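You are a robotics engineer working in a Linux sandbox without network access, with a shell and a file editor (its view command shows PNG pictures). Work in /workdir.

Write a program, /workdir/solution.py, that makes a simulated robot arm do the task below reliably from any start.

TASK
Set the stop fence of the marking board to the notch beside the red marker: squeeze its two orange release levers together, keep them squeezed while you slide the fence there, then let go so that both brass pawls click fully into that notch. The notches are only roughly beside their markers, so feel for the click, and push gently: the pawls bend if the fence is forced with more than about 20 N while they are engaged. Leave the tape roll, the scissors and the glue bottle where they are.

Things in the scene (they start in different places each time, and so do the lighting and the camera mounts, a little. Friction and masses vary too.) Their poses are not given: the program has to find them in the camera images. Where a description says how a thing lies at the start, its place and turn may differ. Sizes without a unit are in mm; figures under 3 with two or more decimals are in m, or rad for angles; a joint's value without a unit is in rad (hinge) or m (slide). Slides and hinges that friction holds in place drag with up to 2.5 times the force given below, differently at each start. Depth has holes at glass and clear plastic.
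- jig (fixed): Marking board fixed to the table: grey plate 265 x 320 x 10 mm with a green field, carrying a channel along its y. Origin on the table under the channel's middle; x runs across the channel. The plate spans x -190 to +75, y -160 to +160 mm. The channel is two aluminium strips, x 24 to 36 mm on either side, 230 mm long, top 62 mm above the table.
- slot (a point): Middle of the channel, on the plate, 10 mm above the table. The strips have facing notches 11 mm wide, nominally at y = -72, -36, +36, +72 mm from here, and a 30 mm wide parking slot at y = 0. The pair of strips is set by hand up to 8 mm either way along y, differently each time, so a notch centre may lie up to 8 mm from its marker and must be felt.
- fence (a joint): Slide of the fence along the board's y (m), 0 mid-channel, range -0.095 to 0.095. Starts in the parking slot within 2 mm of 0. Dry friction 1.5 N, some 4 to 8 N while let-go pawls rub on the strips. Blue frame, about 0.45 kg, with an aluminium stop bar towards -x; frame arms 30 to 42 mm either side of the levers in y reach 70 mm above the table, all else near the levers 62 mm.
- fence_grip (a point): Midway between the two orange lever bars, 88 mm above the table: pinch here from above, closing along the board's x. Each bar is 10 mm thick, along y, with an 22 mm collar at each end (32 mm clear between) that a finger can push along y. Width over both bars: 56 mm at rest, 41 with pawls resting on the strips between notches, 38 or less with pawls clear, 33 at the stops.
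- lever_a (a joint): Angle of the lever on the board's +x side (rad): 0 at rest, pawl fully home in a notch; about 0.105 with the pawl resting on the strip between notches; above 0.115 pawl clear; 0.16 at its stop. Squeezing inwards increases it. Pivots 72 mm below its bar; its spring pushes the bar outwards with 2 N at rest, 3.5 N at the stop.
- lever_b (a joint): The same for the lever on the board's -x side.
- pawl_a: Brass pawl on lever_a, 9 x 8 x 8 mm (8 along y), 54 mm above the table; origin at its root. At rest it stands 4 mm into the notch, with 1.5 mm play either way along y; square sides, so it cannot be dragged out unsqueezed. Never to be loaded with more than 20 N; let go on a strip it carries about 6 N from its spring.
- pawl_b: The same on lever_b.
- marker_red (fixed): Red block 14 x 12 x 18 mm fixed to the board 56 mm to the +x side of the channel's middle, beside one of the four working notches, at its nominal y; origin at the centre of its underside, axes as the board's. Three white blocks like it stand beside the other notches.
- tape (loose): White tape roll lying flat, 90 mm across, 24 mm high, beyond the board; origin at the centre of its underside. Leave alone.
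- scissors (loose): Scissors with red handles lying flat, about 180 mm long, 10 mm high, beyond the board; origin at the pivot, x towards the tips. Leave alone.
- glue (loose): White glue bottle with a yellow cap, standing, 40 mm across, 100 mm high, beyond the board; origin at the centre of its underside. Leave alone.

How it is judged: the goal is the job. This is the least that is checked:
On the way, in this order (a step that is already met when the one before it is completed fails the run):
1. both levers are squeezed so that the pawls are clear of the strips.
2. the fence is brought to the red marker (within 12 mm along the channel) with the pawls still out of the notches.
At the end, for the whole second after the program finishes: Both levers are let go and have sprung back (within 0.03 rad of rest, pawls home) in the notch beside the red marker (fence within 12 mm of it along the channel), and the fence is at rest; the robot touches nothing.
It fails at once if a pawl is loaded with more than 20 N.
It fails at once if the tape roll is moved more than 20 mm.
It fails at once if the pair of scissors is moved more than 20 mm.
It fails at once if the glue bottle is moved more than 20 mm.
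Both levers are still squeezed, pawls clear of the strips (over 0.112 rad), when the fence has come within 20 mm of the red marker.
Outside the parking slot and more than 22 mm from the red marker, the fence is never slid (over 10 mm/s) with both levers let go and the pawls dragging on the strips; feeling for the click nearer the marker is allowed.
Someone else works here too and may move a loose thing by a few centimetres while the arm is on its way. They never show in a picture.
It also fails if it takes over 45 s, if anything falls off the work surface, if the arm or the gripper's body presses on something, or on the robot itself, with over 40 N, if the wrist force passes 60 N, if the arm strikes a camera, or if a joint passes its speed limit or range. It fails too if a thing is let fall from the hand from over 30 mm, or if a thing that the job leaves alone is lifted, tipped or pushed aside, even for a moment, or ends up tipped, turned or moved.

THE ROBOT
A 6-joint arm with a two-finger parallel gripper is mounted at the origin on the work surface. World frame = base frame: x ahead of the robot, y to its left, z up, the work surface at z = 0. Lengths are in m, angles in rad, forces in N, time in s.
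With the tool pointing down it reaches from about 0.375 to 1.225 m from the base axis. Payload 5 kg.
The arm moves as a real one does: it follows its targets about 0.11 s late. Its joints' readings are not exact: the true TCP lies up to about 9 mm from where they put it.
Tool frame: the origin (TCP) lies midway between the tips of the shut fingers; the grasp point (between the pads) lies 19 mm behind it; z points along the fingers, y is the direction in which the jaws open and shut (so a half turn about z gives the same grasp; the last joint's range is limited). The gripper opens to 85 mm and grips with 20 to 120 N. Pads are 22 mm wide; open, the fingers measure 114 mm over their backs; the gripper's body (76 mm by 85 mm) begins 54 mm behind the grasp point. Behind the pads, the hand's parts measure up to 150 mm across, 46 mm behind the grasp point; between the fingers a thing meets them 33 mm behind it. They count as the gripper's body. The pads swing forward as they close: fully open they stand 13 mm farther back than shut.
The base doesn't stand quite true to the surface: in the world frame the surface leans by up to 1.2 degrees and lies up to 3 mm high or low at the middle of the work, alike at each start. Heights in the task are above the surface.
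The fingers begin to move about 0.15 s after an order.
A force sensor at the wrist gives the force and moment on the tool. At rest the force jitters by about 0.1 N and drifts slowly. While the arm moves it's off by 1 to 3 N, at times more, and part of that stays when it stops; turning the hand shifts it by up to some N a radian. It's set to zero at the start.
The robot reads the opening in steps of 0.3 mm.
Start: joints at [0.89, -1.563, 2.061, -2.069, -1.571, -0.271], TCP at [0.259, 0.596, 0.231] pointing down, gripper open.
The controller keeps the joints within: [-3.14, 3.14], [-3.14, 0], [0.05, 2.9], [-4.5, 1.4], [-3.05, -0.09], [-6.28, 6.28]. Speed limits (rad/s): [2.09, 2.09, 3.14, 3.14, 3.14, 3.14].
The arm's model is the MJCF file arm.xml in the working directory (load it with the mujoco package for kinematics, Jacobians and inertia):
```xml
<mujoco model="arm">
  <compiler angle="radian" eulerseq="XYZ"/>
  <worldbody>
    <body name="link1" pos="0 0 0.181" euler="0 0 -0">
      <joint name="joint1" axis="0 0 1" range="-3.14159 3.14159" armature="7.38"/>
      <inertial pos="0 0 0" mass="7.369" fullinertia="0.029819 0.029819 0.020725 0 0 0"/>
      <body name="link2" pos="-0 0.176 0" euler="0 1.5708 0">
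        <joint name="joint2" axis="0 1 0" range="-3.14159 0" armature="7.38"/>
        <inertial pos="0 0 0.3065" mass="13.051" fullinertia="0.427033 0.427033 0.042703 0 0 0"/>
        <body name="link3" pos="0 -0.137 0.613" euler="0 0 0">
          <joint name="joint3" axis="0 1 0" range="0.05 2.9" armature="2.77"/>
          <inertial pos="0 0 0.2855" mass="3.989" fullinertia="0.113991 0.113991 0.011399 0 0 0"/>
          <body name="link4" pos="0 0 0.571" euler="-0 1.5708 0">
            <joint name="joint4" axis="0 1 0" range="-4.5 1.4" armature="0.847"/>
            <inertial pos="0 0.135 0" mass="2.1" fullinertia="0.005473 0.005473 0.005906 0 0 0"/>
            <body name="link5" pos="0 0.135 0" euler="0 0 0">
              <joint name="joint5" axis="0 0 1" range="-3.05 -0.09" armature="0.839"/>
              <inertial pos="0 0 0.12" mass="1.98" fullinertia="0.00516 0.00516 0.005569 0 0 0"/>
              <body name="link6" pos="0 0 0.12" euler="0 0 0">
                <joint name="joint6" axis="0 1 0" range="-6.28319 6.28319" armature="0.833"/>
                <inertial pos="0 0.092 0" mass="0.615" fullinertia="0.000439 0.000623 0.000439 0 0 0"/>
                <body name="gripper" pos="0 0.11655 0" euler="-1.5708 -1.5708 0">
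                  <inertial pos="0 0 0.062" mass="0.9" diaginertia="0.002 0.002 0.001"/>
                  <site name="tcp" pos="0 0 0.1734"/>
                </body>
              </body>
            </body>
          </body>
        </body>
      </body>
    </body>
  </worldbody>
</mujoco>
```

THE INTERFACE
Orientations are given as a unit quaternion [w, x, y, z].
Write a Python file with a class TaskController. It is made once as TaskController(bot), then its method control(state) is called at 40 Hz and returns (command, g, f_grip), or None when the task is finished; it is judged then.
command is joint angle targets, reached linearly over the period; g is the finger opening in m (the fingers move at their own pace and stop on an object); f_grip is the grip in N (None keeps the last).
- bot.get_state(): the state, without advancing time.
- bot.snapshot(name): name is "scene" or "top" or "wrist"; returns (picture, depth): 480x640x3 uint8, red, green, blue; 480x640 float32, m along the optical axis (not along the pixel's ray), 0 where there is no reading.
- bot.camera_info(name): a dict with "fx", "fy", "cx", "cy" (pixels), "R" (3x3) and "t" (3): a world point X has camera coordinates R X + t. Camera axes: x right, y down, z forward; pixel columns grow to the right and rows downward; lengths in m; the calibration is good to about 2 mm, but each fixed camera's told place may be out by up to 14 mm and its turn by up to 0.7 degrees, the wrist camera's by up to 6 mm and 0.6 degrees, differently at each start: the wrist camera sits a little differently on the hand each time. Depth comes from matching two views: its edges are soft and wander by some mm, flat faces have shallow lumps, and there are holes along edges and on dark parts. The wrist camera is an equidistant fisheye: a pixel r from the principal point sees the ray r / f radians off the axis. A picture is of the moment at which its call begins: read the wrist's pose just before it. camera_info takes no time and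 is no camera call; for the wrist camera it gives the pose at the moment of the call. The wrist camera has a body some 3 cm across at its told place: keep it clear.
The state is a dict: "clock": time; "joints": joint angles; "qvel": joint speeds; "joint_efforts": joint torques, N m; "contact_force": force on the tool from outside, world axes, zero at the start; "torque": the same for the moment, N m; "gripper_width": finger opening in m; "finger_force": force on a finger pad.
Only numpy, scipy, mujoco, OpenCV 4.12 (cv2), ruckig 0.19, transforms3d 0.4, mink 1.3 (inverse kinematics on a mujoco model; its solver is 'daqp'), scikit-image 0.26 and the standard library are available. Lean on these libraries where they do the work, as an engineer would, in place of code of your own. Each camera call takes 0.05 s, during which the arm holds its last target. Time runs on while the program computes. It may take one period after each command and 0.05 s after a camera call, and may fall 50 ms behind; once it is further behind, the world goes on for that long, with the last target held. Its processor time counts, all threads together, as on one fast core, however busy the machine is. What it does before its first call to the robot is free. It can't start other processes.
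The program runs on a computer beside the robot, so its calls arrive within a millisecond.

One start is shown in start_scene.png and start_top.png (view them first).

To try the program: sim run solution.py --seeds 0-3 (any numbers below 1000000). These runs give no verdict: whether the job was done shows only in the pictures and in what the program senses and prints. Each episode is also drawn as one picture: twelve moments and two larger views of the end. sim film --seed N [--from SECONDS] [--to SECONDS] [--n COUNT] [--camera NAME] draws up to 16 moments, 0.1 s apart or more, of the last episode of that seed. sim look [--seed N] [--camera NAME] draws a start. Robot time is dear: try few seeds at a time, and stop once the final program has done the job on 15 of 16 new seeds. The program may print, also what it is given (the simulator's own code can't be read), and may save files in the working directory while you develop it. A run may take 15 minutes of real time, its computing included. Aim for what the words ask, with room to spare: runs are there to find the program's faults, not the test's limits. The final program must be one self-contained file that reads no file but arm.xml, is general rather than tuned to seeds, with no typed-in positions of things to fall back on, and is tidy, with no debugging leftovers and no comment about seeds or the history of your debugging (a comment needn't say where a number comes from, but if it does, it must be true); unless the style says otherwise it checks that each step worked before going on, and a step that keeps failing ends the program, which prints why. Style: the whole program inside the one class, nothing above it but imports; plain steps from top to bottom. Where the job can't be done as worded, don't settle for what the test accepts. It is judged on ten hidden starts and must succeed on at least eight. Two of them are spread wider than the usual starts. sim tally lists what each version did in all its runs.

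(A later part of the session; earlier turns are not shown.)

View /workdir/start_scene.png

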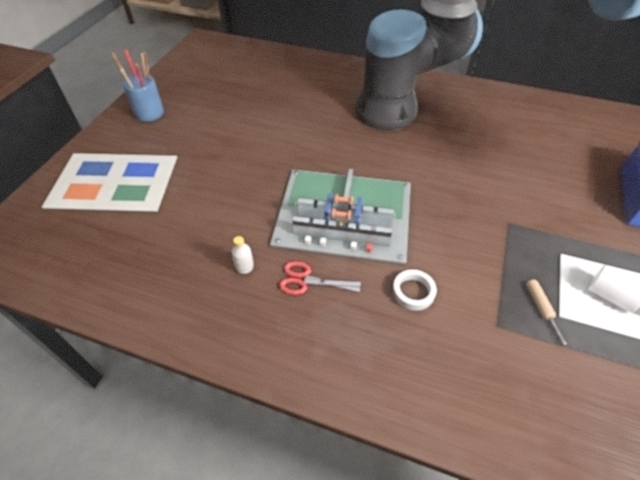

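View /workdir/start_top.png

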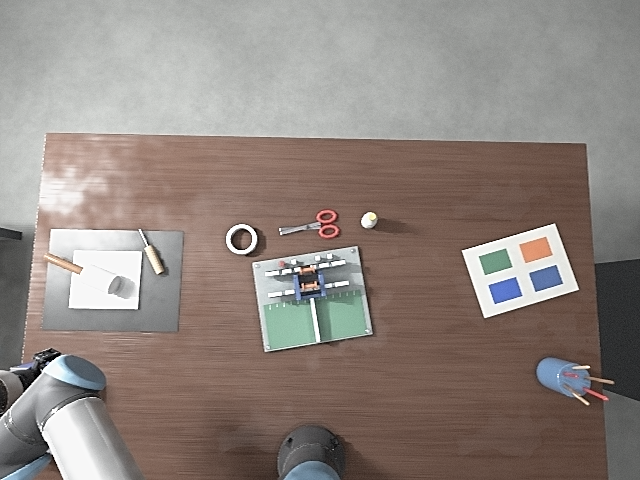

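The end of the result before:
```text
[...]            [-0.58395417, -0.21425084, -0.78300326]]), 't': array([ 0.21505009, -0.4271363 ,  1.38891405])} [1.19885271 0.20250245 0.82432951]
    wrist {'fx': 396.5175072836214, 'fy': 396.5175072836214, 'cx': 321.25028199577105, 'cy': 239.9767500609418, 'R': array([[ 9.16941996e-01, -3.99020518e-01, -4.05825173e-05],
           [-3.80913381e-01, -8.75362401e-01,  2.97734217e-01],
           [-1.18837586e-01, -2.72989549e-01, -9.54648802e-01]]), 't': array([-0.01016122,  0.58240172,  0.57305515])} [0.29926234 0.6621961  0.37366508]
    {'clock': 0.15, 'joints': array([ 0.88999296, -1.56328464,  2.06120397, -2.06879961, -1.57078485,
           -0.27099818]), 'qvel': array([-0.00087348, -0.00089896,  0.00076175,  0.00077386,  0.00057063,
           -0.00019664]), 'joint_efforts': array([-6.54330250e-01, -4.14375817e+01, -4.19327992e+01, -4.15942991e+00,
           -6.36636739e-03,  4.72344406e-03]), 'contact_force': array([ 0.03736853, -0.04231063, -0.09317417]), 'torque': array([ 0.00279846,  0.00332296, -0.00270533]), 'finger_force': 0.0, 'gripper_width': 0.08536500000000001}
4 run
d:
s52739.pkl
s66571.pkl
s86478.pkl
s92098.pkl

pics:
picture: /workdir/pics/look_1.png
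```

```bash
cd /workdir; cat > v0.py <<'E'
import pickle,glob,cv2,numpy as np,mujoco
rows=[]
for f in sorted(glob.glob('d/s*.pkl')):
    d=pickle.load(open(f,'rb')); i,im,dp=d['top']
    v,u=np.mgrid[:480,:640]
    P=(np.dstack([(u-i['cx'])/i['fx']*dp,(v-i['cy'])/i['fy']*dp,dp])-i['t'])@i['R']
    z=cv2.applyColorMap(np.clip((P[...,2]+.02)/.13*255,0,255).astype('u1'),cv2.COLORMAP_JET); z[dp==0]=0
    c=np.s_[180:380,210:430]
    rows.append(np.vstack([cv2.resize(x[c],None,fx=2,fy=2,interpolation=cv2.INTER_CUBIC) for x in (im[...,::-1],z)]))
cv2.imwrite('v.png',np.hstack(rows))
m=mujoco.MjModel.from_xml_path('arm.xml');D=mujoco.MjData(m);D.qpos[:]=d['state']['joints'];mujoco.mj_forward(m,D)
R=D.site_xmat[0].reshape(3,3);p=D.site_xpos[0];i=d['wrist'][0]
print(R,p,R.T@(-i['R'].T@i['t']-p),R.T@i['R'].T)
E
python3 v0.py
```

View /workdir/v.png

View /workdir/pics/look_1.png

```text
[[ 3.98418013e-01  9.17203949e-01  5.81419730e-05]
 [ 9.17203947e-01 -3.98418016e-01  5.91933032e-05]
 [ 7.74571409e-05  2.97443689e-05 -9.99999997e-01]] [0.25898781 0.59619515 0.23134359] [ 0.07659583  0.01064955 -0.14231706] [[-6.56988859e-04 -9.54625540e-01 -2.97808071e-01]
 [ 9.99999782e-01 -6.06249711e-04 -2.62743912e-04]
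 [ 7.02759915e-05 -2.97808179e-01  9.54625730e-01]]
```

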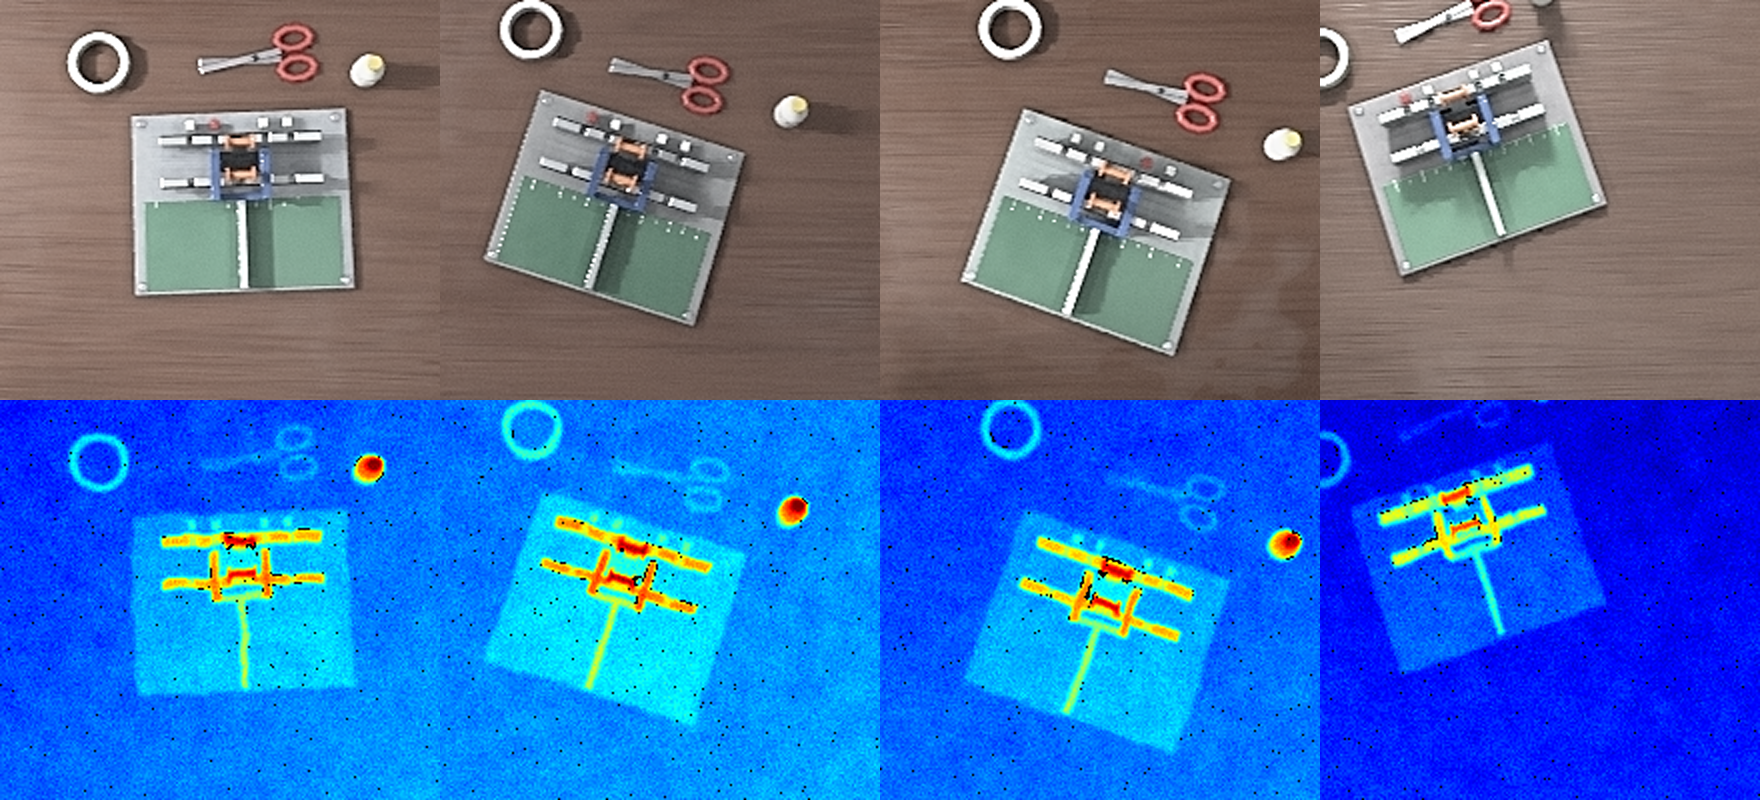

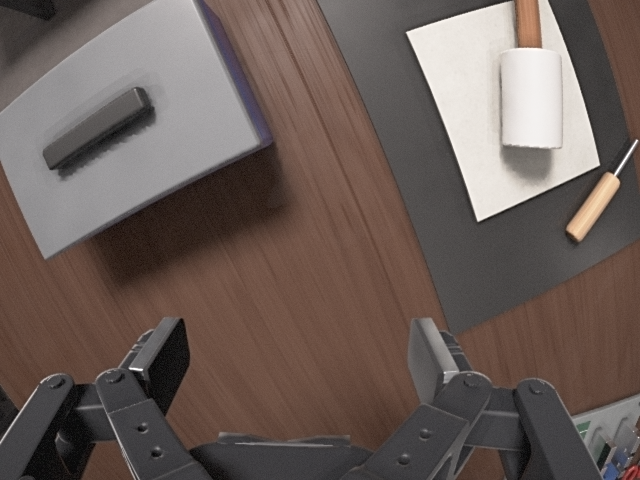

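```bash
cd /workdir; cat > ex1.py <<'E'
import pickle
import cv2, mujoco, numpy as np
from scipy import ndimage
from scipy.spatial.transform import Rotation
class TaskController:
    DT=0.025
    def __init__(self,bot):
        self.model=mujoco.MjModel.from_xml_path('arm.xml'); self.data=mujoco.MjData(self.model)
        self.bot=bot; self.state=bot.get_state(); self.q=np.array(self.state['joints']); self.opening=0.085
        self.steps=self.run()
    def control(self,state):
        self.state=state
        try: next(self.steps)
        except StopIteration: return None
        return self.q.copy(), self.opening, 20.
    def fk(self,q):
        self.data.qpos[:]=q; mujoco.mj_kinematics(self.model,self.data); mujoco.mj_comPos(self.model,self.data)
        return self.data.site_xpos[0].copy(), self.data.site_xmat[0].reshape(3,3).copy()
    def ik(self,p,yaw):
        c,s=np.cos(yaw),np.sin(yaw); R=np.array([[-s,c,0],[c,s,0],[0,0,-1.]])
        q=self.q.copy(); J=np.zeros((6,6))
        for _ in range(100):
            a,b=self.fk(q); e=np.r_[p-a,Rotation.from_matrix(R@b.T).as_rotvec()]
            if np.linalg.norm(e)<1e-6: break
            mujoco.mj_jacSite(self.model,self.data,J[:3],J[3:],0); d=np.linalg.solve(J,e); q+=d*min(1,.3/abs(d).max())
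        return q
    def movej(self,q):
        q0=self.q.copy(); n=int(max(.6,abs(q-q0).max()*1.875/2.2, abs(q-q0)[:3].max()*1.875/1.2)/self.DT)
        for t in np.arange(1,n+1)/n:
            self.q=q0+(q-q0)*t**3*(10-15*t+6*t*t); yield
    def wait(self,t):
        for _ in range(int(t/self.DT)): yield
    def snap(self,n):
        return (self.bot.camera_info(n),)+tuple(self.bot.snapshot(n))
    def run(self):
        d={}
        i,im,dp=d['top']=self.snap('top')
        v,u=np.mgrid[:480,:640]
        P=(np.dstack([(u-i['cx'])/i['fx']*dp,(v-i['cy'])/i['fy']*dp,dp])-i['t'])@i['R']
        h=cv2.cvtColor(cv2.blur(im,(3,3)),cv2.COLOR_RGB2HSV)
        g=(h[...,0]>45)&(h[...,0]<90)&(h[...,1]>35)&(dp>0)&(abs(P[...,2])<.05)
        g=ndimage.binary_opening(g,iterations=2)
        l,n=ndimage.label(ndimage.binary_dilation(g,iterations=6)); g&=l==np.argmax(np.bincount(l[g]))
        c,wh,a=cv2.minAreaRect(P[g][:,:2].astype('f4')); a=np.radians(a)+(np.pi/2 if wh[0]>wh[1] else 0)
        if np.cos(a)<0: a-=np.pi
        z=np.median(P[g][:,2]); print(c,wh,a,z)
        p=np.r_[np.array(c)+.118*np.array([np.cos(a),np.sin(a)]),.19]
        yield from self.movej(self.ik(p,a)); yield from self.wait(.5)
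        d['w0']=self.snap('wrist'); d['p0']=self.fk(self.state['joints']); print(self.q,self.state['contact_force'])
        yield from self.movej(self.q+[0,0,0,0,0,np.pi]); yield from self.wait(.5)
        d['w1']=self.snap('wrist'); d['p1']=self.fk(self.state['joints']);print(self.state['contact_force'])
        d['p']=p;d['a']=a
        pickle.dump(d,open('d/w%d.pkl'%(p[0]*1e4),'wb'));print(p)
E
sim run ex1.py --seeds 0-3; cat > v1.py <<'E'
import pickle,glob,cv2,numpy as np
r=[]
for f in sorted(glob.glob('d/w*.pkl')):
    d=pickle.load(open(f,'rb'));r.append(np.hstack([d[k][1][...,::-1] for k in('w0','w1')]))
cv2.imwrite('v.png',np.vstack(r))
E
python3 v1.py
```

View /workdir/v.png

```text
seed 0: ran (7.07 s)
  peaks (forces smoothed over 0.04 s; joint_speed as a share of its limit): {'wrist_N': 1.79, 'joint_speed': 0.69}
  printed:
    (0.42646482586860657, 0.01974444091320038) (0.2859134078025818, 0.1262286752462387) -0.3558354727317927 0.02017244354344924
    [-0.36941814 -1.72295901  2.2905383  -2.13837929 -1.57079638 -1.58437532] [-0.34703825  0.28405244 -0.00857278]
    [-1.47164086 -8.88065568  0.09057223]
    [ 0.53707281 -0.02136365  0.19      ]
seed 1: ran (6.6 s)
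  peaks (forces smoothed over 0.04 s; joint_speed as a share of its limit): {'wrist_N': 2.48, 'joint_speed': 0.69}
  printed:
    (0.5222562551498413, 0.09422671794891357) (0.12525252997875214, 0.28653693199157715) 0.3154080548836311 0.007510261804576381
    [-0.06858171 -1.52720327  2.10834206 -2.15193906 -1.5707977  -1.95478242] [1.105637   2.02309012 0.05167439]
    [-5.00478516  3.15377668 -0.04908947]
    [0.6344353  0.13083084 0.19      ]
seed 2: ran (6.87 s)
  peaks (forces smoothed over 0.04 s; joint_speed as a share of its limit): {'wrist_N': 2.01, 'joint_speed': 0.69}
  printed:
    (0.4608272314071655, 0.07467921078205109) (0.28463470935821533, 0.12560319900512695) -0.2855866094976829 0.0256241359226103
    [-0.23507237 -1.65178042  2.22993333 -2.14895292 -1.57079614 -1.52027842] [ 0.18843155  0.25400588 -0.0518876 ]
    [-2.12101314  0.89796622 -0.06786616]
    [0.57404783 0.04143621 0.19      ]
seed 3: ran (7.05 s)
  peaks (forces smoothed over 0.04 s; joint_speed as a share of its limit): {'wrist_N': 1.83, 'joint_speed': 0.69}
  printed:
    (0.4391727149486542, -0.025291919708251953) (0.12617816030979156, 0.28583747148513794) 0.058332386650171666 0.021738531473832853
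    [-0.35058869 -1.68538397  2.25933753 -2.14475387 -1.57079779 -1.97971373] [-0.23082189  0.21121957 -0.24843659]
    [-0.89845948 -1.33603266 -0.33449462]
    [ 0.55697201 -0.0184126   0.19      ]
seed 0 drawn, picture: /workdir/pics/film_8_0.png
seed 1 drawn, picture: /workdir/pics/film_8_1.png
seed 2 drawn, picture: /workdir/pics/film_8_2.png
seed 3 drawn, picture: /workdir/pics/film_8_3.png
4 run
```

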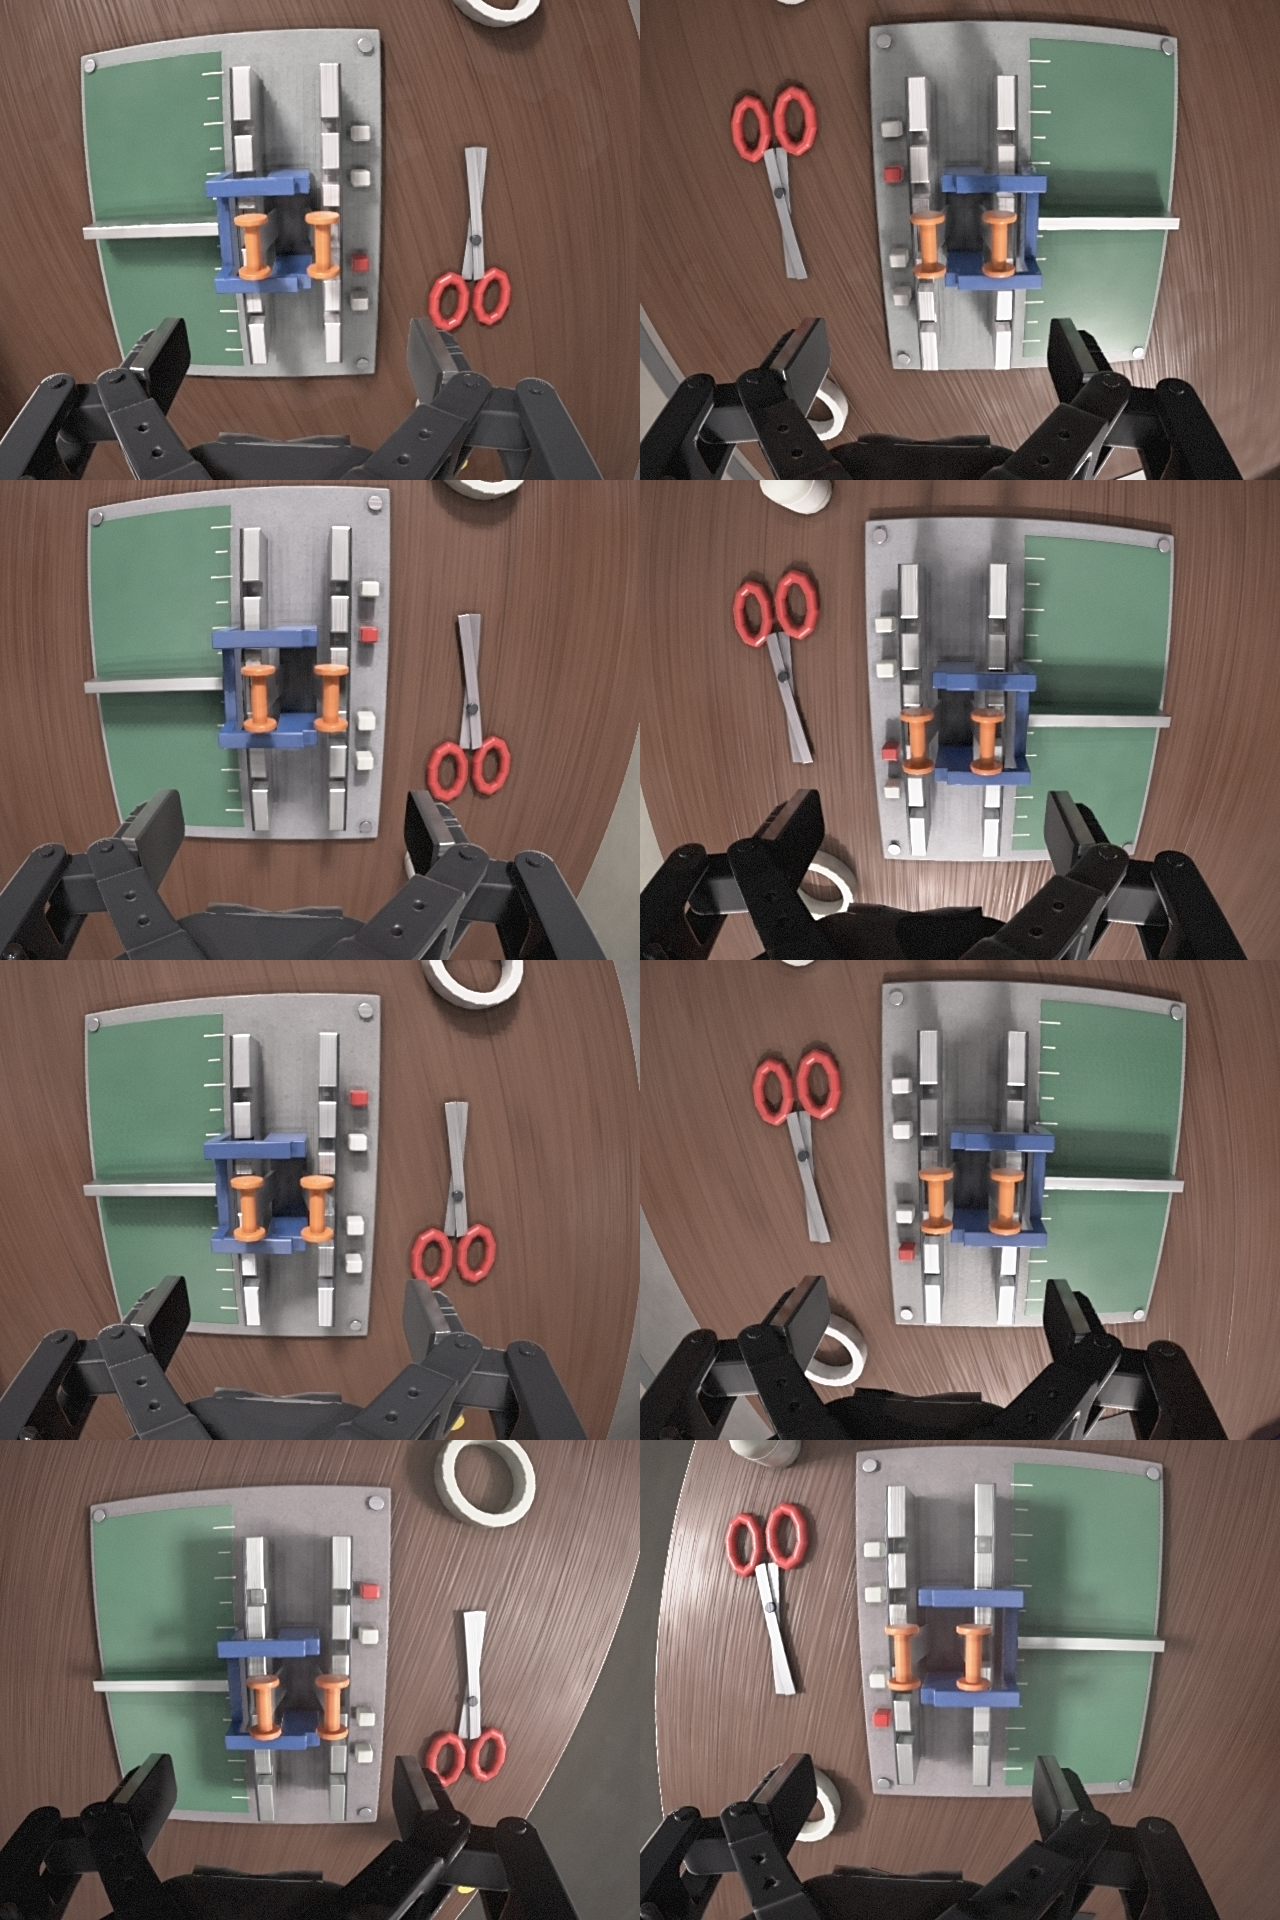

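```bash
cd /workdir; cat > v2.py <<'E'
import pickle,glob,cv2,numpy as np
from scipy import ndimage
np.set_printoptions(precision=1,suppress=True)
rows=[]
for f in sorted(glob.glob('d/w*.pkl')):
    d=pickle.load(open(f,'rb')); row=[]; print(f,np.degrees(d['a']))
    for k in('w0','w1'):
        i,im,dp=d[k]; v,u=np.mgrid[:480,:640]; x=(u-i['cx'])/i['fx'];y=(v-i['cy'])/i['fy'];r=np.hypot(x,y);s=np.tan(r)/r
        ray=np.dstack([x*s,y*s,np.ones_like(x)])@i['R']; C=-i['R'].T@i['t']; P=C+ray*dp[...,None]
        h=cv2.cvtColor(cv2.blur(im,(3,3)),cv2.COLOR_RGB2HSV)
        g=(h[...,0]>45)&(h[...,0]<90)&(h[...,1]>35)&(dp>0)&(abs(P[...,2])<.05)
        g=ndimage.binary_opening(g,iterations=2); ge=ndimage.binary_erosion(g,iterations=5)
        G=P[ge]-np.r_[d['p'][:2],0]; co=np.linalg.lstsq(np.c_[G[:,:2],np.ones(len(G))],G[:,2],rcond=None)[0]
        n=np.r_[-co[:2],1]; p0=np.r_[d['p'][:2],co[2]]
        def on(m,hh): R=ray[m]; return C+R*(((p0-C)@n+hh-.01)/(R@n))[:,None]
        c,wh,a=cv2.minAreaRect(on(g,.01)[:,:2].astype('f4')); a=(a+45)%90-45
        H=(P-p0)@n+.01
        o=(h[...,0]>6)&(h[...,0]<22)&(h[...,1]>90)&(h[...,2]>140)&((H>.06)|(dp==0)); o=ndimage.binary_opening(o)
        O=on(o,.088); near=np.linalg.norm(O[:,:2]-d['p'][:2],axis=1)<.07; O=O[near]
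        oc,owh,oa=cv2.minAreaRect(O[:,:2].astype('f4'))
        st=(abs(H-.060)<.006)&(dp>0)&(h[...,1]<50)&(np.linalg.norm(P[...,:2]-oc,axis=2)<.13); st=ndimage.binary_opening(st,iterations=2)
        sc,swh,sa=cv2.minAreaRect(on(st,.062)[:,:2].astype('f4'))
        print(' plane',co*1e3,'green',np.r_[c,wh]*1e3,'%.2f'%a,'| lev',O.mean(0)*1e3,np.r_[oc,owh]*1e3,'%.2f'%((oa+45)%90-45),'H %.1f'%(np.median(H[o&(dp>0)])*1e3),'| strip',np.r_[sc,swh]*1e3,'%.2f'%((sa+45)%90-45), np.percentile(h[o],[5,50,95],axis=0).T.ravel())
        z=cv2.applyColorMap(np.clip(H/.1*255,0,255).astype('u1'),cv2.COLORMAP_JET); z[dp==0]=0
        b=im[...,::-1].copy(); b[o]=(255,0,255); b[st]=(0,255,255);b[g]=(0,255,0)
        row+=[b[:400,70:560],z[:400,70:560]]
    rows.append(np.hstack(row))
cv2.imwrite('v.png',np.vstack(rows))
E
python3 v2.py
```

View /workdir/v.png

```text
d/w5370.pkl -20.38787078857421
 plane [-31.4  -3.2   9.6] green [409.   17.4 287.4 128.5] -19.45 | lev [525.2 -21.4  88. ] [525.2 -21.6  45.1  67. ] -20.71 H 91.3 | strip [525.8 -15.4 228.3  75.5] -19.63 [  9.   12.   14.   99.  134.  157.4 158.  231.  248. ]
 plane [-12.7  -2.7   9.8] green [401.3  -8.3 222.4 128.5] -19.52 | lev [527.2 -16.1  87.9] [527.2 -13.8  43.7  66.2] -18.05 H 91.4 | strip [527.7 -11.1 227.   76.2] -19.56 [  9.  11.  13.  99. 132. 153. 147. 216. 247.]
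d/w5569.pkl 3.3421995639801025
 plane [-26.9  -7.7  10.7] green [428.2 -11.2 127.9 287.4] 3.13 | lev [550.1  -6.   88.8] [550.1  -4.4  67.   44. ] 2.84 H 91.4 | strip [549.   -5.4  75.3 228.4] 3.17 [  9.  10.  11. 103. 140. 158. 155. 225. 244.]
 plane [-18.    1.2  10.9] green [431.2 -13.  127.8 285.7] 3.13 | lev [553.   -5.8  89. ] [552.1  -2.4  65.6  42.5] 2.87 H 91.3 | strip [551.6  -7.1  75.7 228.1] 2.93 [  8.   10.   11.  105.3 137.  151.  150.  216.  241. ]
d/w5740.pkl -16.36290740966798
 plane [-18.7  -6.7   5.7] green [440.8  72.8 286.6 128.7] -16.92 | lev [557.1  38.5  84. ] [557.4  38.7  46.4  68. ] -17.31 H 91.5 | strip [557.2  41.2 229.5  77.2] -17.01 [  9.  11.  13. 101. 136. 159. 152. 231. 247.]
 plane [-26.4  -2.3   5.9] green [440.9  79.2 286.2 128.8] -16.91 | lev [559.   45.8  84.3] [558.5  48.6  43.8  67.3] -16.23 H 91.5 | strip [558.3  49.  227.5  76.2] -16.78 [  9.   11.   12.  103.  135.  152.  147.4 220.  246. ]
d/w6344.pkl 18.071550369262695
 plane [-24.2 -11.4   7.1] green [519.3  73.2 127.8 287.4] 18.18 | lev [636.8 110.6  85.3] [637.1 109.2  62.8  46.2] 19.04 H 91.4 | strip [634.9 109.7  75.4 227.2] 18.02 [  7.  10.  13.  94. 126. 156. 146. 216. 252.]
 plane [-22.   -2.4   7.2] green [528.   80.7 127.5 287.3] 18.00 | lev [642.3 118.9  85.1] [643.8 119.1  64.1  42.2] 17.96 H 91.5 | strip [643.8 116.5  75.8 228.6] 17.66 [  8.   9.  14.  94. 122. 149. 150. 219. 253.]
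```

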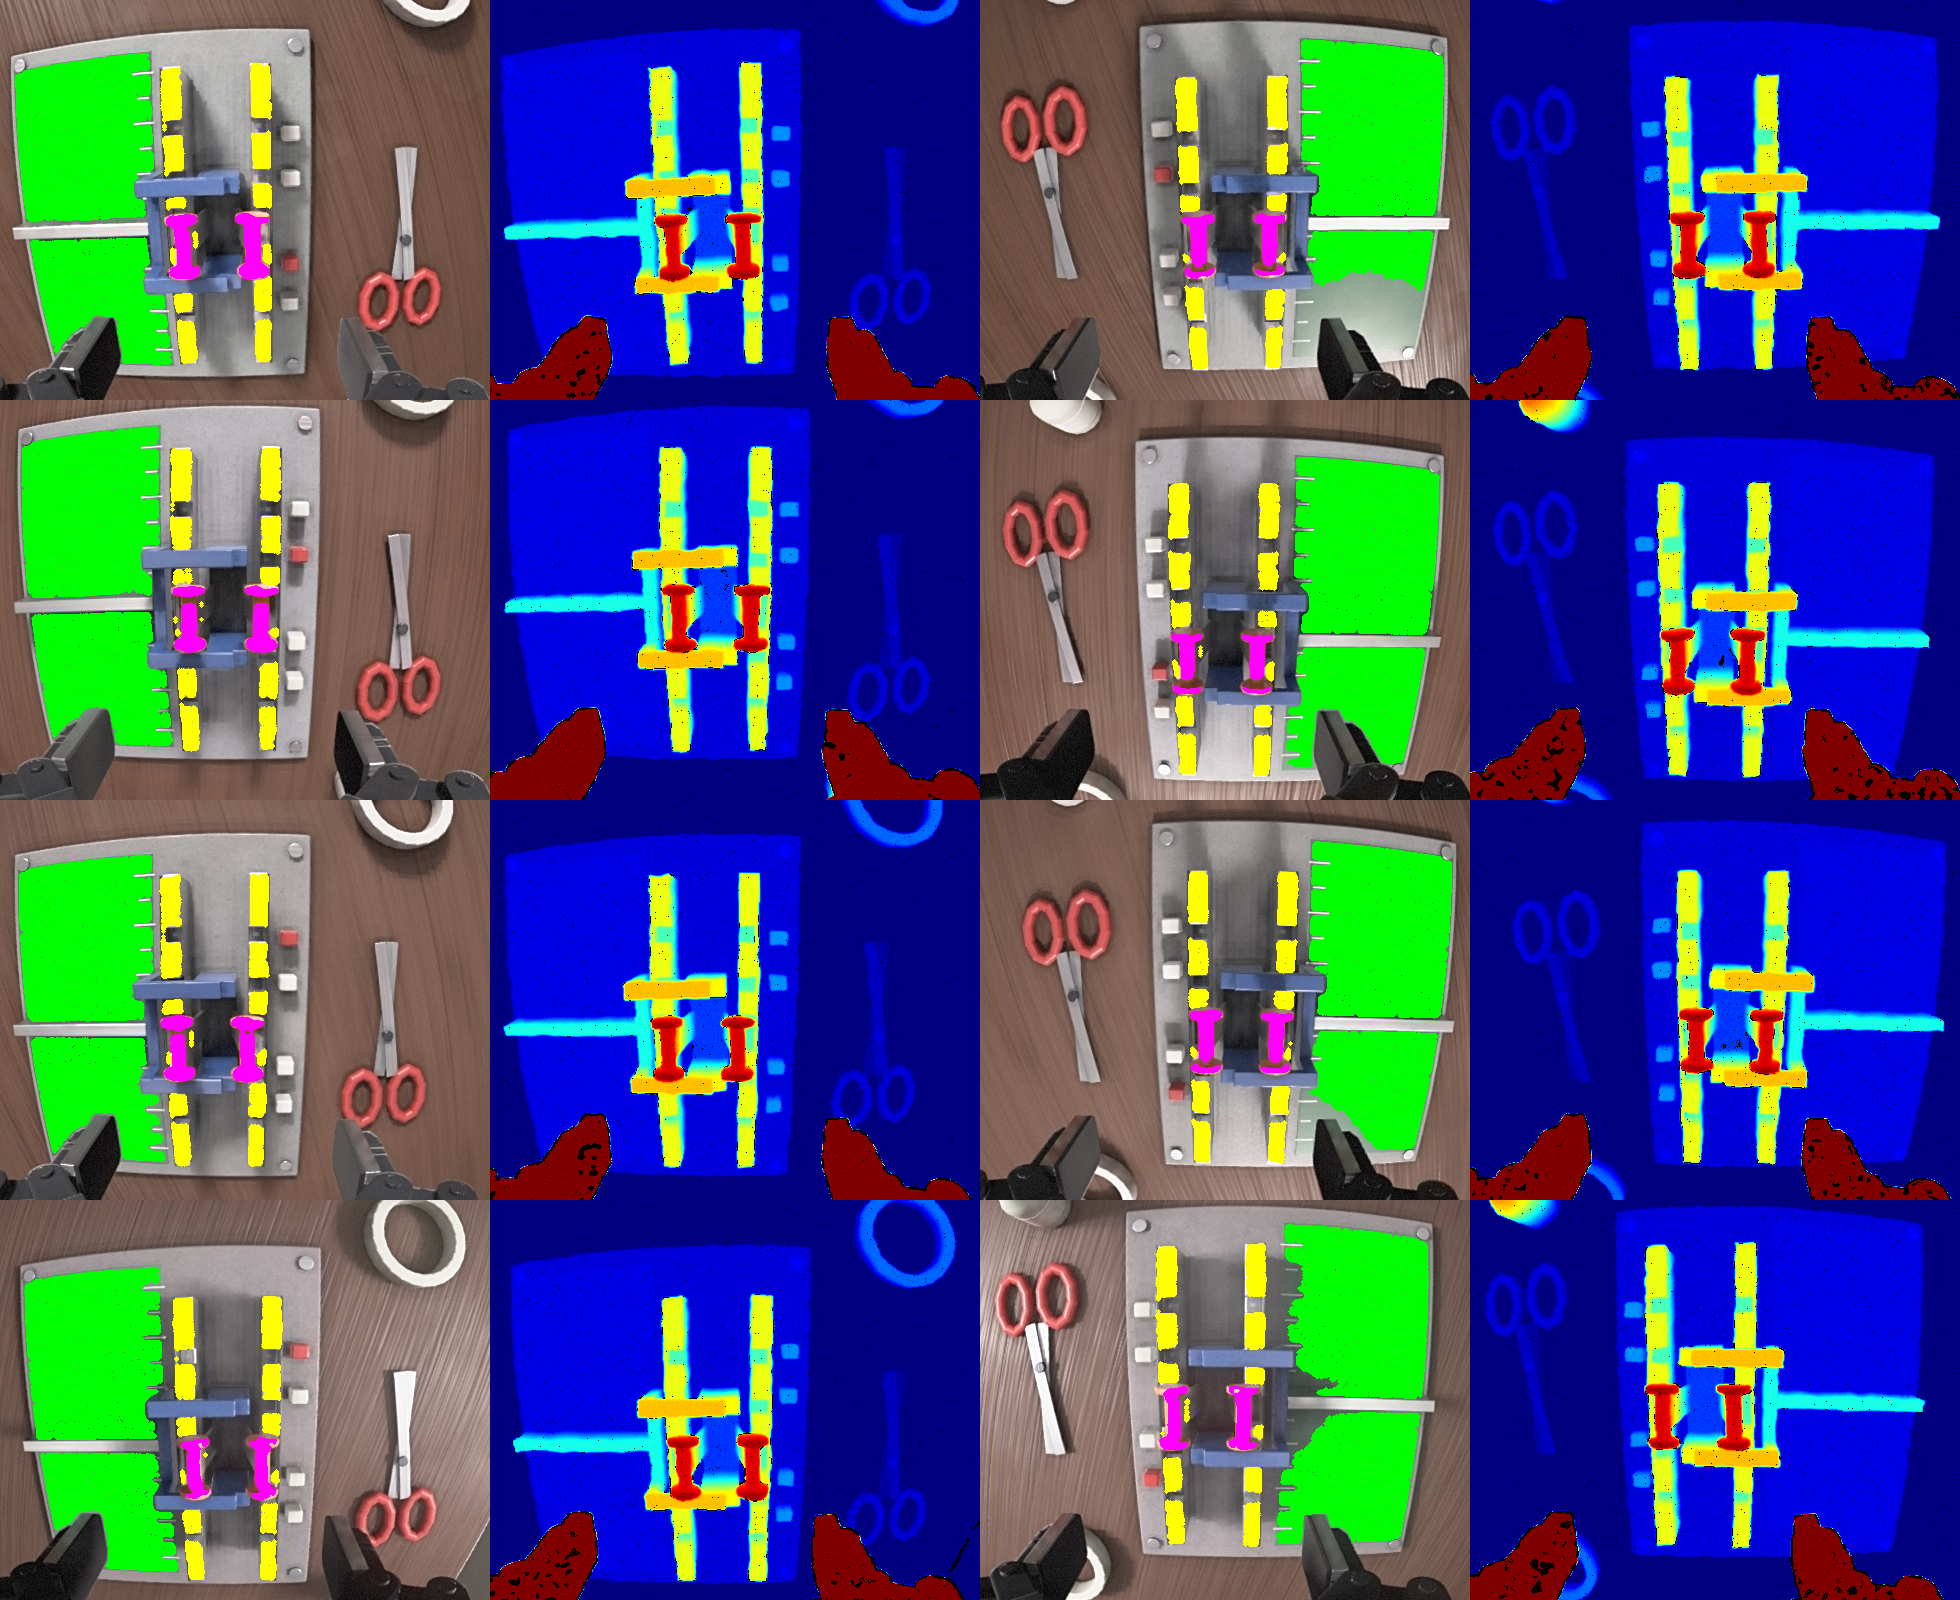

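```bash
cd /workdir; cat > solution.py <<'E'
import cv2
import mujoco
import numpy as np
from scipy import ndimage
from scipy.spatial.transform import Rotation


class TaskController:
    """Sets the marking board's fence to the notch beside the red marker.

    The job is the generator run(); each yield is one control period. A frame is a
    pair (origin, axes). Once the board is measured, the hand's target self.tip is
    kept in the board's axes, from the point on the table under the parked levers.
    """

    class Failure(Exception):
        """A step did not work."""

    DT = 0.025

    # The board, in m; heights are above the table.
    PLATE_TOP = 0.010
    STRIP_TOP = 0.062
    STRIP_X = 0.030
    STRIP_HALF_LENGTH = 0.115
    NOTCHES = np.array([-0.072, -0.036, 0.036, 0.072])
    NOTCH_WIDTH = 0.011
    MARKER_X = 0.056
    BAR_HEIGHT = 0.088
    BAR_X = 0.023

    # Heights of the TCP above the table.
    LOOK_HEIGHT = 0.195
    PINCH_HEIGHT = 0.073

    # Finger openings.
    WIDE = 0.085
    AROUND = 0.076      # clear of the collars
    FEELING = 0.046     # clear of the bars until the pawls drop, but within the collars
    PAWLS_CLEAR = 0.036
    SQUEEZED = 0.029    # past the levers' stops

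    # Forces in N.
    GRIP = 20.0
    CLICK_FORCE = 1.0
    PUSH_LIMIT = 12.0

    def __init__(self, bot):
        cv2.setNumThreads(1)
        self.model = mujoco.MjModel.from_xml_path("arm.xml")
        self.data = mujoco.MjData(self.model)
        self.bot = bot
        self.state = bot.get_state()
        self.joints = np.array(self.state["joints"])
        self.opening = self.WIDE
        self.board = None
        self.hand_axes = None
        self.tip = None
        self.force_zero = np.zeros(3)
        self.steps = self.run()

    def control(self, state):
        self.state = state
        try:
            next(self.steps)
        except StopIteration:
            return None
        return self.joints.copy(), self.opening, self.GRIP

    # ---------------------------------------------------------------- the job

    def run(self):
        try:
            rough = yield from self.retry_look(self.find_board)
            marker, notch = yield from self.survey(rough)
        except self.Failure as why:
            print(f"Giving up: {why}")
            return

        fence = 0.0
        for _ in range(2):
            try:
                yield from self.reach_levers(fence)
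                yield from self.squeeze()
                yield from self.slide(notch)
                yield from self.feel_for_click(marker)
                yield from self.let_go()
                yield from self.check_latched(marker)
                print("Done: the fence is latched beside the red marker.")
                return
            except self.Failure as why:
                print(f"Attempt failed: {why}")
            yield from self.let_go()
            break

    def survey(self, rough):
        """Measure the board's frame; return the y of the red marker and of its notch.

        The two views are half a turn apart, so that the sideways error of the
        camera's mount cancels in their mean.
        """
        origin, axes = rough
        over = origin + [0, 0, self.LOOK_HEIGHT]
        first = self.inverse_kinematics(over, self.pinch_axes(axes, 1))
        second = first - [0, 0, 0, 0, 0, np.copysign(np.pi, first[5])]
        views = []
        for joints in (first, second):
            yield from self.move_joints(joints)
            yield from self.wait(0.4)
            views.append((yield from self.retry_look(self.measure_board, rough)))

        origins = np.array([view["origin"] for view in views])
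        if np.linalg.norm(origins[0] - origins[1]) > 0.03:
            raise self.Failure("the two close views of the board disagree")
        turns = Rotation.from_matrix([view["axes"] for view in views])
        self.board = origins.mean(axis=0), turns.mean().as_matrix()
        self.hand_axes = self.pinch_axes(self.board[1], -1)
        self.camera_error = origins[1] - self.board[0]

        red = views[0]["red"] + views[1]["red"]
        if red.max() < 30 or red.max() < 0.75 * red.sum():
            raise self.Failure("no single red marker is seen beside the notches")
        nominal = self.NOTCHES[red.argmax()]
        notch = nominal + np.mean([view["strips_y"] for view in views])
        marker = np.nanmean([view["marker_y"] for view in views])
        print(f"Red marker at {marker * 1e3:.1f} mm, its notch seen at {notch * 1e3:.1f} mm.")
        return marker, notch

    def reach_levers(self, fence):
        self.opening = self.AROUND
        self.tip = np.array([0, fence, self.BAR_HEIGHT + 0.025])
        yield from self.move_joints(self.tip_joints())
        yield from self.zero_force()
        for _ in self.move_tip(2, self.PINCH_HEIGHT, 0.035):
            if self.force()[2] > self.PUSH_LIMIT:
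                raise self.Failure("the fingers met something on the way down")
            yield
        yield from self.zero_force()

    def squeeze(self):
        for _ in self.move_fingers(self.SQUEEZED, 0.03):
            self.give_way()
            yield
        self.check_squeezed()

    def check_squeezed(self):
        width = self.state["gripper_width"]
        if not self.SQUEEZED + 0.001 < width < self.PAWLS_CLEAR:
            raise self.Failure(f"the levers are not held at their stops ({width * 1e3:.1f} mm)")

    def slide(self, y):
        for _ in self.move_tip(1, y, 0.03):
            self.check_squeezed()
            if abs(self.force()[1]) > self.PUSH_LIMIT:
                raise self.Failure("the fence does not slide freely")
            self.give_way()
            yield
        yield from self.wait(0.3)

    def feel_for_click(self, marker):
        yield from self.move_fingers(self.FEELING, 0.015)
        yield from self.wait(0.3)

    def let_go(self):
        yield from self.move_fingers(self.AROUND, 0.025)
        yield from self.move_tip(2, self.LOOK_HEIGHT, 0.1)
        yield from self.wait(0.3)

    def check_latched(self, marker):
        view = yield from self.retry_look(self.measure_board, self.board)
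        print(view)

    # ----------------------------------------------------------------- seeing

    def retry_look(self, look, *args):
        for _ in range(2):
            try:
                return look(*args)
            except self.Failure:
                yield from self.wait(0.2)
        return look(*args)

    def find_board(self):
        """Rough frame of the board: its relief, matched in the top camera's height map."""
        cell, corner, shape = 0.005, np.array([0.1, -0.7]), (220, 280)
        points, _ = self.point_cloud("top")
        index = np.round((points[:, :2] - corner) / cell).astype(int)
        inside = np.all((index >= 0) & (index < shape), axis=1)
        points, index = points[inside], np.ravel_multi_index(index[inside].T, shape)
        centre, normal = self.fit_plane(points[abs(points[:, 2]) < 0.05][::10])
        height = np.clip((points - centre) @ normal, 0, self.STRIP_TOP)
        count = np.bincount(index, minlength=np.prod(shape))
        total = np.bincount(index, height, minlength=np.prod(shape))
        relief = np.sqrt(total / np.maximum(count, 1)).reshape(shape).astype(np.float32)

        half = 42
        relief = np.pad(relief, half)
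        u, v = np.mgrid[-half:half + 1, -half:half + 1] * cell
        matches = []
        for yaw in np.radians(np.arange(-180, 180, 4)):
            x = u * np.cos(yaw) + v * np.sin(yaw)
            y = v * np.cos(yaw) - u * np.sin(yaw)
            plate = (x > -0.190) & (x < 0.075) & (abs(y) < 0.160)
            strips = (abs(abs(x) - self.STRIP_X) < 0.008) & (abs(y) < self.STRIP_HALF_LENGTH)
            fence = (abs(x) < self.STRIP_X) & (abs(y) < 0.042)
            template = np.sqrt(np.where(strips | fence, self.STRIP_TOP, plate * self.PLATE_TOP))
            scores = cv2.matchTemplate(relief, template.astype(np.float32), cv2.TM_CCOEFF_NORMED)
            _, score, _, (column, row) = cv2.minMaxLoc(scores)
            matches.append((score, yaw, row, column))
        score, yaw, row, column = max(matches)
        if score < 0.5:
            raise self.Failure("the top camera does not show the board")
        origin = np.append(corner + cell * np.array([row, column]), 0)
        return origin, Rotation.from_euler("z", yaw).as_matrix()

    def measure_board(self, rough):
        """Measure the board in one wrist picture, in a frame under the levers' middle."""
        world, colours = self.point_cloud("wrist")

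        # The plate gives the height and the lean.
        x, y, z = self.to_frame(world, rough).T
        plate = (x > -0.17) & (x < 0.06) & (abs(y) < 0.14) & (abs(z - self.PLATE_TOP) < 0.03)
        centre, normal = self.fit_plane(world[plate][::5])
        origin = rough[0] + normal * ((centre - rough[0]) @ normal - self.PLATE_TOP)
        axes = Rotation.from_rotvec(np.cross(rough[1][:, 2], normal)).as_matrix() @ rough[1]

        # The levers are the highest things on it.
        x, y, z = self.to_frame(world, (origin, axes)).T
        levers = (abs(x) < 0.07) & (abs(y) < 0.13) & (z > 0.082) & (z < 0.104)
        if levers.sum() < 500:
            raise self.Failure("the wrist camera does not show the levers")
        middle = [np.percentile(along[levers], [3, 97]).mean() for along in (x, y)]
        origin = origin + axes[:, :2] @ middle

        # The strips' tops give the channel's centre line.
        x, y, z = self.to_frame(world, (origin, axes)).T
        tops = (abs(z - self.STRIP_TOP) < 0.003) & (abs(x) < 0.055) & (abs(y) < 0.2)
        tops &= abs(y) > 0.055
        if min((tops & (x > 0)).sum(), (tops & (x < 0)).sum()) < 200:
            raise self.Failure("the wrist camera does not show both strips")
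        terms = np.column_stack([np.ones(tops.sum()), y[tops], np.sign(x[tops])])
        offset, slope, _ = np.linalg.lstsq(terms, x[tops], rcond=None)[0]
        origin = origin + axes[:, 0] * offset
        axes = axes @ Rotation.from_euler("z", -np.arctan(slope)).as_matrix()

        # The red marker stands beside them, higher than the scissors' red handles.
        x, y, z = self.to_frame(world, (origin, axes)).T
        red = colours[:, 0] > 1.4 * colours[:, 1:].max(axis=1) + 10
        red &= (abs(x - self.MARKER_X) < 0.011) & (z > 0.020) & (z < 0.035) & (abs(y) < 0.1)
        return {
            "origin": origin,
            "axes": axes,
            "strips_y": self.match_strips(y[tops]),
            "red": (abs(y[red, None] - self.NOTCHES) < 0.014).sum(axis=0),
            "marker_y": np.median(y[red]) if red.sum() >= 15 else np.nan,
            "bars_x": np.array([np.median(abs(x[levers & side])) for side in (x > 0, x < 0)]),
        }

    def match_strips(self, top_y):
        """The y of the strips' middle that best explains their ends and outer notches."""
        step = 0.00025
        edges = np.arange(-0.14, 0.14, step)
        y = edges[:-1] + step / 2
        density = ndimage.gaussian_filter1d(np.histogram(top_y, edges)[0].astype(float), 4)
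        solid = density / np.maximum(ndimage.maximum_filter1d(density, 100), 1) - 0.5
        shifts = np.arange(-0.013, 0.013, step)
        along = abs(y - shifts[:, None])
        strip = along < self.STRIP_HALF_LENGTH
        strip &= abs(along - self.NOTCHES[-1]) > self.NOTCH_WIDTH / 2
        return shifts[np.argmax(ndimage.gaussian_filter1d(strip @ solid, 4))]

    def point_cloud(self, camera):
        """World points and colours of the pixels that have a depth reading."""
        info = self.bot.camera_info(camera)
        picture, depth = self.bot.snapshot(camera)
        rows, columns = np.nonzero(depth > 0)
        x = (columns - info["cx"]) / info["fx"]
        y = (rows - info["cy"]) / info["fy"]
        if camera == "wrist":
            angle = np.maximum(np.hypot(x, y), 1e-9)
            x, y = np.array([x, y]) * np.tan(angle) / angle
        seen = np.column_stack([x, y, np.ones_like(x)]) * depth[rows, columns, None]
        return (seen - info["t"]) @ info["R"], picture[rows, columns].astype(float)

    def fit_plane(self, points):
        """A point on, and the normal of, the near-level plane that holds most points."""
        terms = np.column_stack([points[:, :2], np.ones(len(points))])
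        keep = np.ones(len(points), bool)
        for tolerance in (0.02, 0.01, 0.006, 0.004, 0.003, 0.003):
            if keep.sum() < 200:
                raise self.Failure("too few depth readings on the table or the plate")
            plane = np.linalg.lstsq(terms[keep], points[keep, 2], rcond=None)[0]
            keep = abs(terms @ plane - points[:, 2]) < tolerance
        normal = np.append(-plane[:2], 1)
        return points[keep].mean(axis=0), normal / np.linalg.norm(normal)

    @staticmethod
    def to_frame(points, frame):
        return (points - frame[0]) @ frame[1]

    # ---------------------------------------------------------------- feeling

    def force(self):
        """Force on the hand, in the board's axes."""
        return (self.state["contact_force"] - self.force_zero) @ self.board[1]

    def zero_force(self):
        yield from self.wait(0.25)
        self.force_zero = yield from self.average("contact_force")

    def average(self, reading):
        samples = []
        for _ in self.wait(0.15):
            yield
            samples.append(self.state[reading])
        return np.mean(samples, axis=0)

    def give_way(self):
        """Yield across the channel and in height to forces beyond the sensor's error."""
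        force = self.force() * [1, 0, 1]
        excess = force - np.clip(force, -2.5, 2.5)
        self.tip += np.clip(0.0002 * excess, -0.003, 0.003) * self.DT
        self.joints = self.tip_joints()

    # ----------------------------------------------------------------- moving

    def wait(self, seconds):
        for _ in range(round(seconds / self.DT)):
            yield

    def ease(self, start, end, seconds):
        """Minimum-jerk values from start to end, one for each period."""
        t = np.linspace(0, 1, int(max(seconds, 0.3) / self.DT) + 2)[1:]
        return [start + (end - start) * s for s in t**3 * (10 - 15 * t + 6 * t**2)]

    def move_joints(self, goal):
        mean_speeds = np.array([0.65, 0.65, 0.65, 1.2, 1.2, 1.2])
        seconds = max(0.9, np.max(abs(goal - self.joints) / mean_speeds))
        for joints in self.ease(self.joints, goal, seconds):
            self.joints = joints
            yield

    def move_tip(self, axis, goal, mean_speed):
        """Move the hand along one of the board's axes."""
        start = self.tip[axis]
        for value in self.ease(start, goal, abs(goal - start) / mean_speed):
            self.tip[axis] = value
            self.joints = self.tip_joints()
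            yield

    def move_fingers(self, goal, speed):
        count = int(abs(goal - self.opening) / speed / self.DT) + 2
        for opening in np.linspace(self.opening, goal, count):
            self.opening = float(opening)
            yield
        yield from self.wait(0.35)

    @staticmethod
    def pinch_axes(board_axes, sign):
        """Tool axes that point down at the board and close along its x, either way round."""
        x, y, z = board_axes.T
        return np.column_stack([sign * y, sign * x, -z])

    def tip_joints(self):
        return self.inverse_kinematics(self.board[0] + self.board[1] @ self.tip, self.hand_axes)

    def inverse_kinematics(self, position, axes):
        joints = self.joints.copy()
        jacobian = np.zeros((6, 6))
        tcp = self.data.site("tcp")
        low, high = self.model.jnt_range.T
        for _ in range(100):
            self.data.qpos[:] = joints
            mujoco.mj_fwdPosition(self.model, self.data)
            turn = Rotation.from_matrix(axes @ tcp.xmat.reshape(3, 3).T).as_rotvec()
            error = np.concatenate([position - tcp.xpos, turn])
            if np.linalg.norm(error) < 1e-6:
                return joints
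            mujoco.mj_jacSite(self.model, self.data, jacobian[:3], jacobian[3:], tcp.id)
            step = np.linalg.lstsq(jacobian, error, rcond=None)[0]
            joints = np.clip(joints + step * min(1, 0.3 / abs(step).max()), low, high)
        raise self.Failure("the board is out of the arm's reach")
E
cat > off.py <<'E'
import pickle,glob,numpy as np,time
from solution import *
np.set_printoptions(precision=1,suppress=True)
class B:
    def get_state(s): return {'joints':np.zeros(6)}
    def camera_info(s,n): return s.d[n][0]
    def snapshot(s,n): return s.d[n][1:]
b=B();c=TaskController(b)
for f in sorted(glob.glob('d/w*.pkl')):
    b.d=d=pickle.load(open(f,'rb'));t=time.time();r=c.find_board();print(r[0]*1e3,np.degrees(np.arctan2(r[1][1,0],r[1][0,0])),time.time()-t)
    for k in('w0','w1'):
        d['wrist']=d[k];t=time.time();v=c.measure_board(r);A=v['axes']
        print('  ',v['origin']*1e3,'%.2f'%np.degrees(np.arctan2(A[1,0],A[0,0])),A[:,2]*1e3,np.r_[v['strips_y'],v['marker_y'],v['bars_x']]*1e3,v['red'],round(time.time()-t,2))
E
python3 off.py
cat > wrap.txt <<'E'

import pickle
Base=TaskController
class TaskController(Base):
    def __init__(s,bot):
        s.log=[];s.views=[];super().__init__(bot)
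    def survey(s,r):
        m,n=yield from super().survey(r)
        return m,n+BIAS
    def measure_board(s,r):
        v=super().measure_board(r);print('view',np.round(np.r_[v['origin'],v['strips_y'],v['marker_y'],v['bars_x']]*1e3,1).tolist(),v['red']);return v
    def control(s,st):
        r=super().control(st)
        if s.tip is not None:
            s.log.append(np.r_[st['clock'],s.tip*1e3,s.force(),s.opening*1e3,st['gripper_width']*1e3,st['finger_force']])
        if r is None:
            import time
            np.save('d/log%d.npy'%(s.board[0][0]*1e4),s.log)
        return r
E
cat > plot.py <<'E'
import glob,numpy as np,cv2
rows=[]
for f in sorted(glob.glob('d/log*.npy'))[:4]:
    L=np.load(f);t=L[:,0];W=1500;im=np.full((420,W,3),255,'u1');X=lambda t:(t-L[0,0])/(L[-1,0]-L[0,0])*(W-40)+40
    for k in range(-20,21,5): cv2.line(im,(30,210-k*10),(W,210-k*10),(210,)*3);cv2.putText(im,str(k),(0,214-k*10),0,.4,(0,0,0))
    for k in range(int(t[0])+1,int(t[-1])+1): cv2.line(im,(int(X(k)),0),(int(X(k)),420),(230,)*3);cv2.putText(im,str(k),(int(X(k)),405),0,.4,(0,0,0))
    for j,(n,y,c) in enumerate([('Fx',L[:,4],(0,0,255)),('Fy',L[:,5],(0,160,0)),('Fz',L[:,6],(255,0,0)),('(w-45)/2',(L[:,8]-45)/2,(0,0,0)),('ff',L[:,9],(255,0,255)),('y-yend',L[:,2]-L[-1,2],(0,160,255)),('x*5',L[:,1]*5,(160,160,0))]):
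        cv2.polylines(im,[np.c_[X(t),210-10*y].astype('i4')],0,c,1,cv2.LINE_AA);cv2.putText(im,n,(300+j*100,22),0,.5,c)
    cv2.putText(im,f,(50,22),0,.5,(0,0,0));rows.append(im)
cv2.imwrite('v.png',np.vstack(rows))
E
cat > t.sh <<'E'
rm -f d/log*; (cat solution.py; echo "BIAS=$2"; cat wrap.txt) > dev.py; sim run dev.py --seeds $1; python3 plot.py
E
```

```text
[1195. -250.    0.] 104.0 0.22170281410217285
Traceback (most recent call last):
  File "/workdir/off.py", line 12, in <module>
    d['wrist']=d[k];t=time.time();v=c.measure_board(r);A=v['axes']
                                    ~~~~~~~~~~~~~~~^^^
  File "/workdir/solution.py", line 223, in measure_board
    centre, normal = self.fit_plane(world[plate][::5])
                     ~~~~~~~~~~~~~~^^^^^^^^^^^^^^^^^^^
  File "/workdir/solution.py", line 291, in fit_plane
    raise self.Failure("too few depth readings on the table or the plate")
solution.TaskController.Failure: too few depth readings on the table or the plate
```

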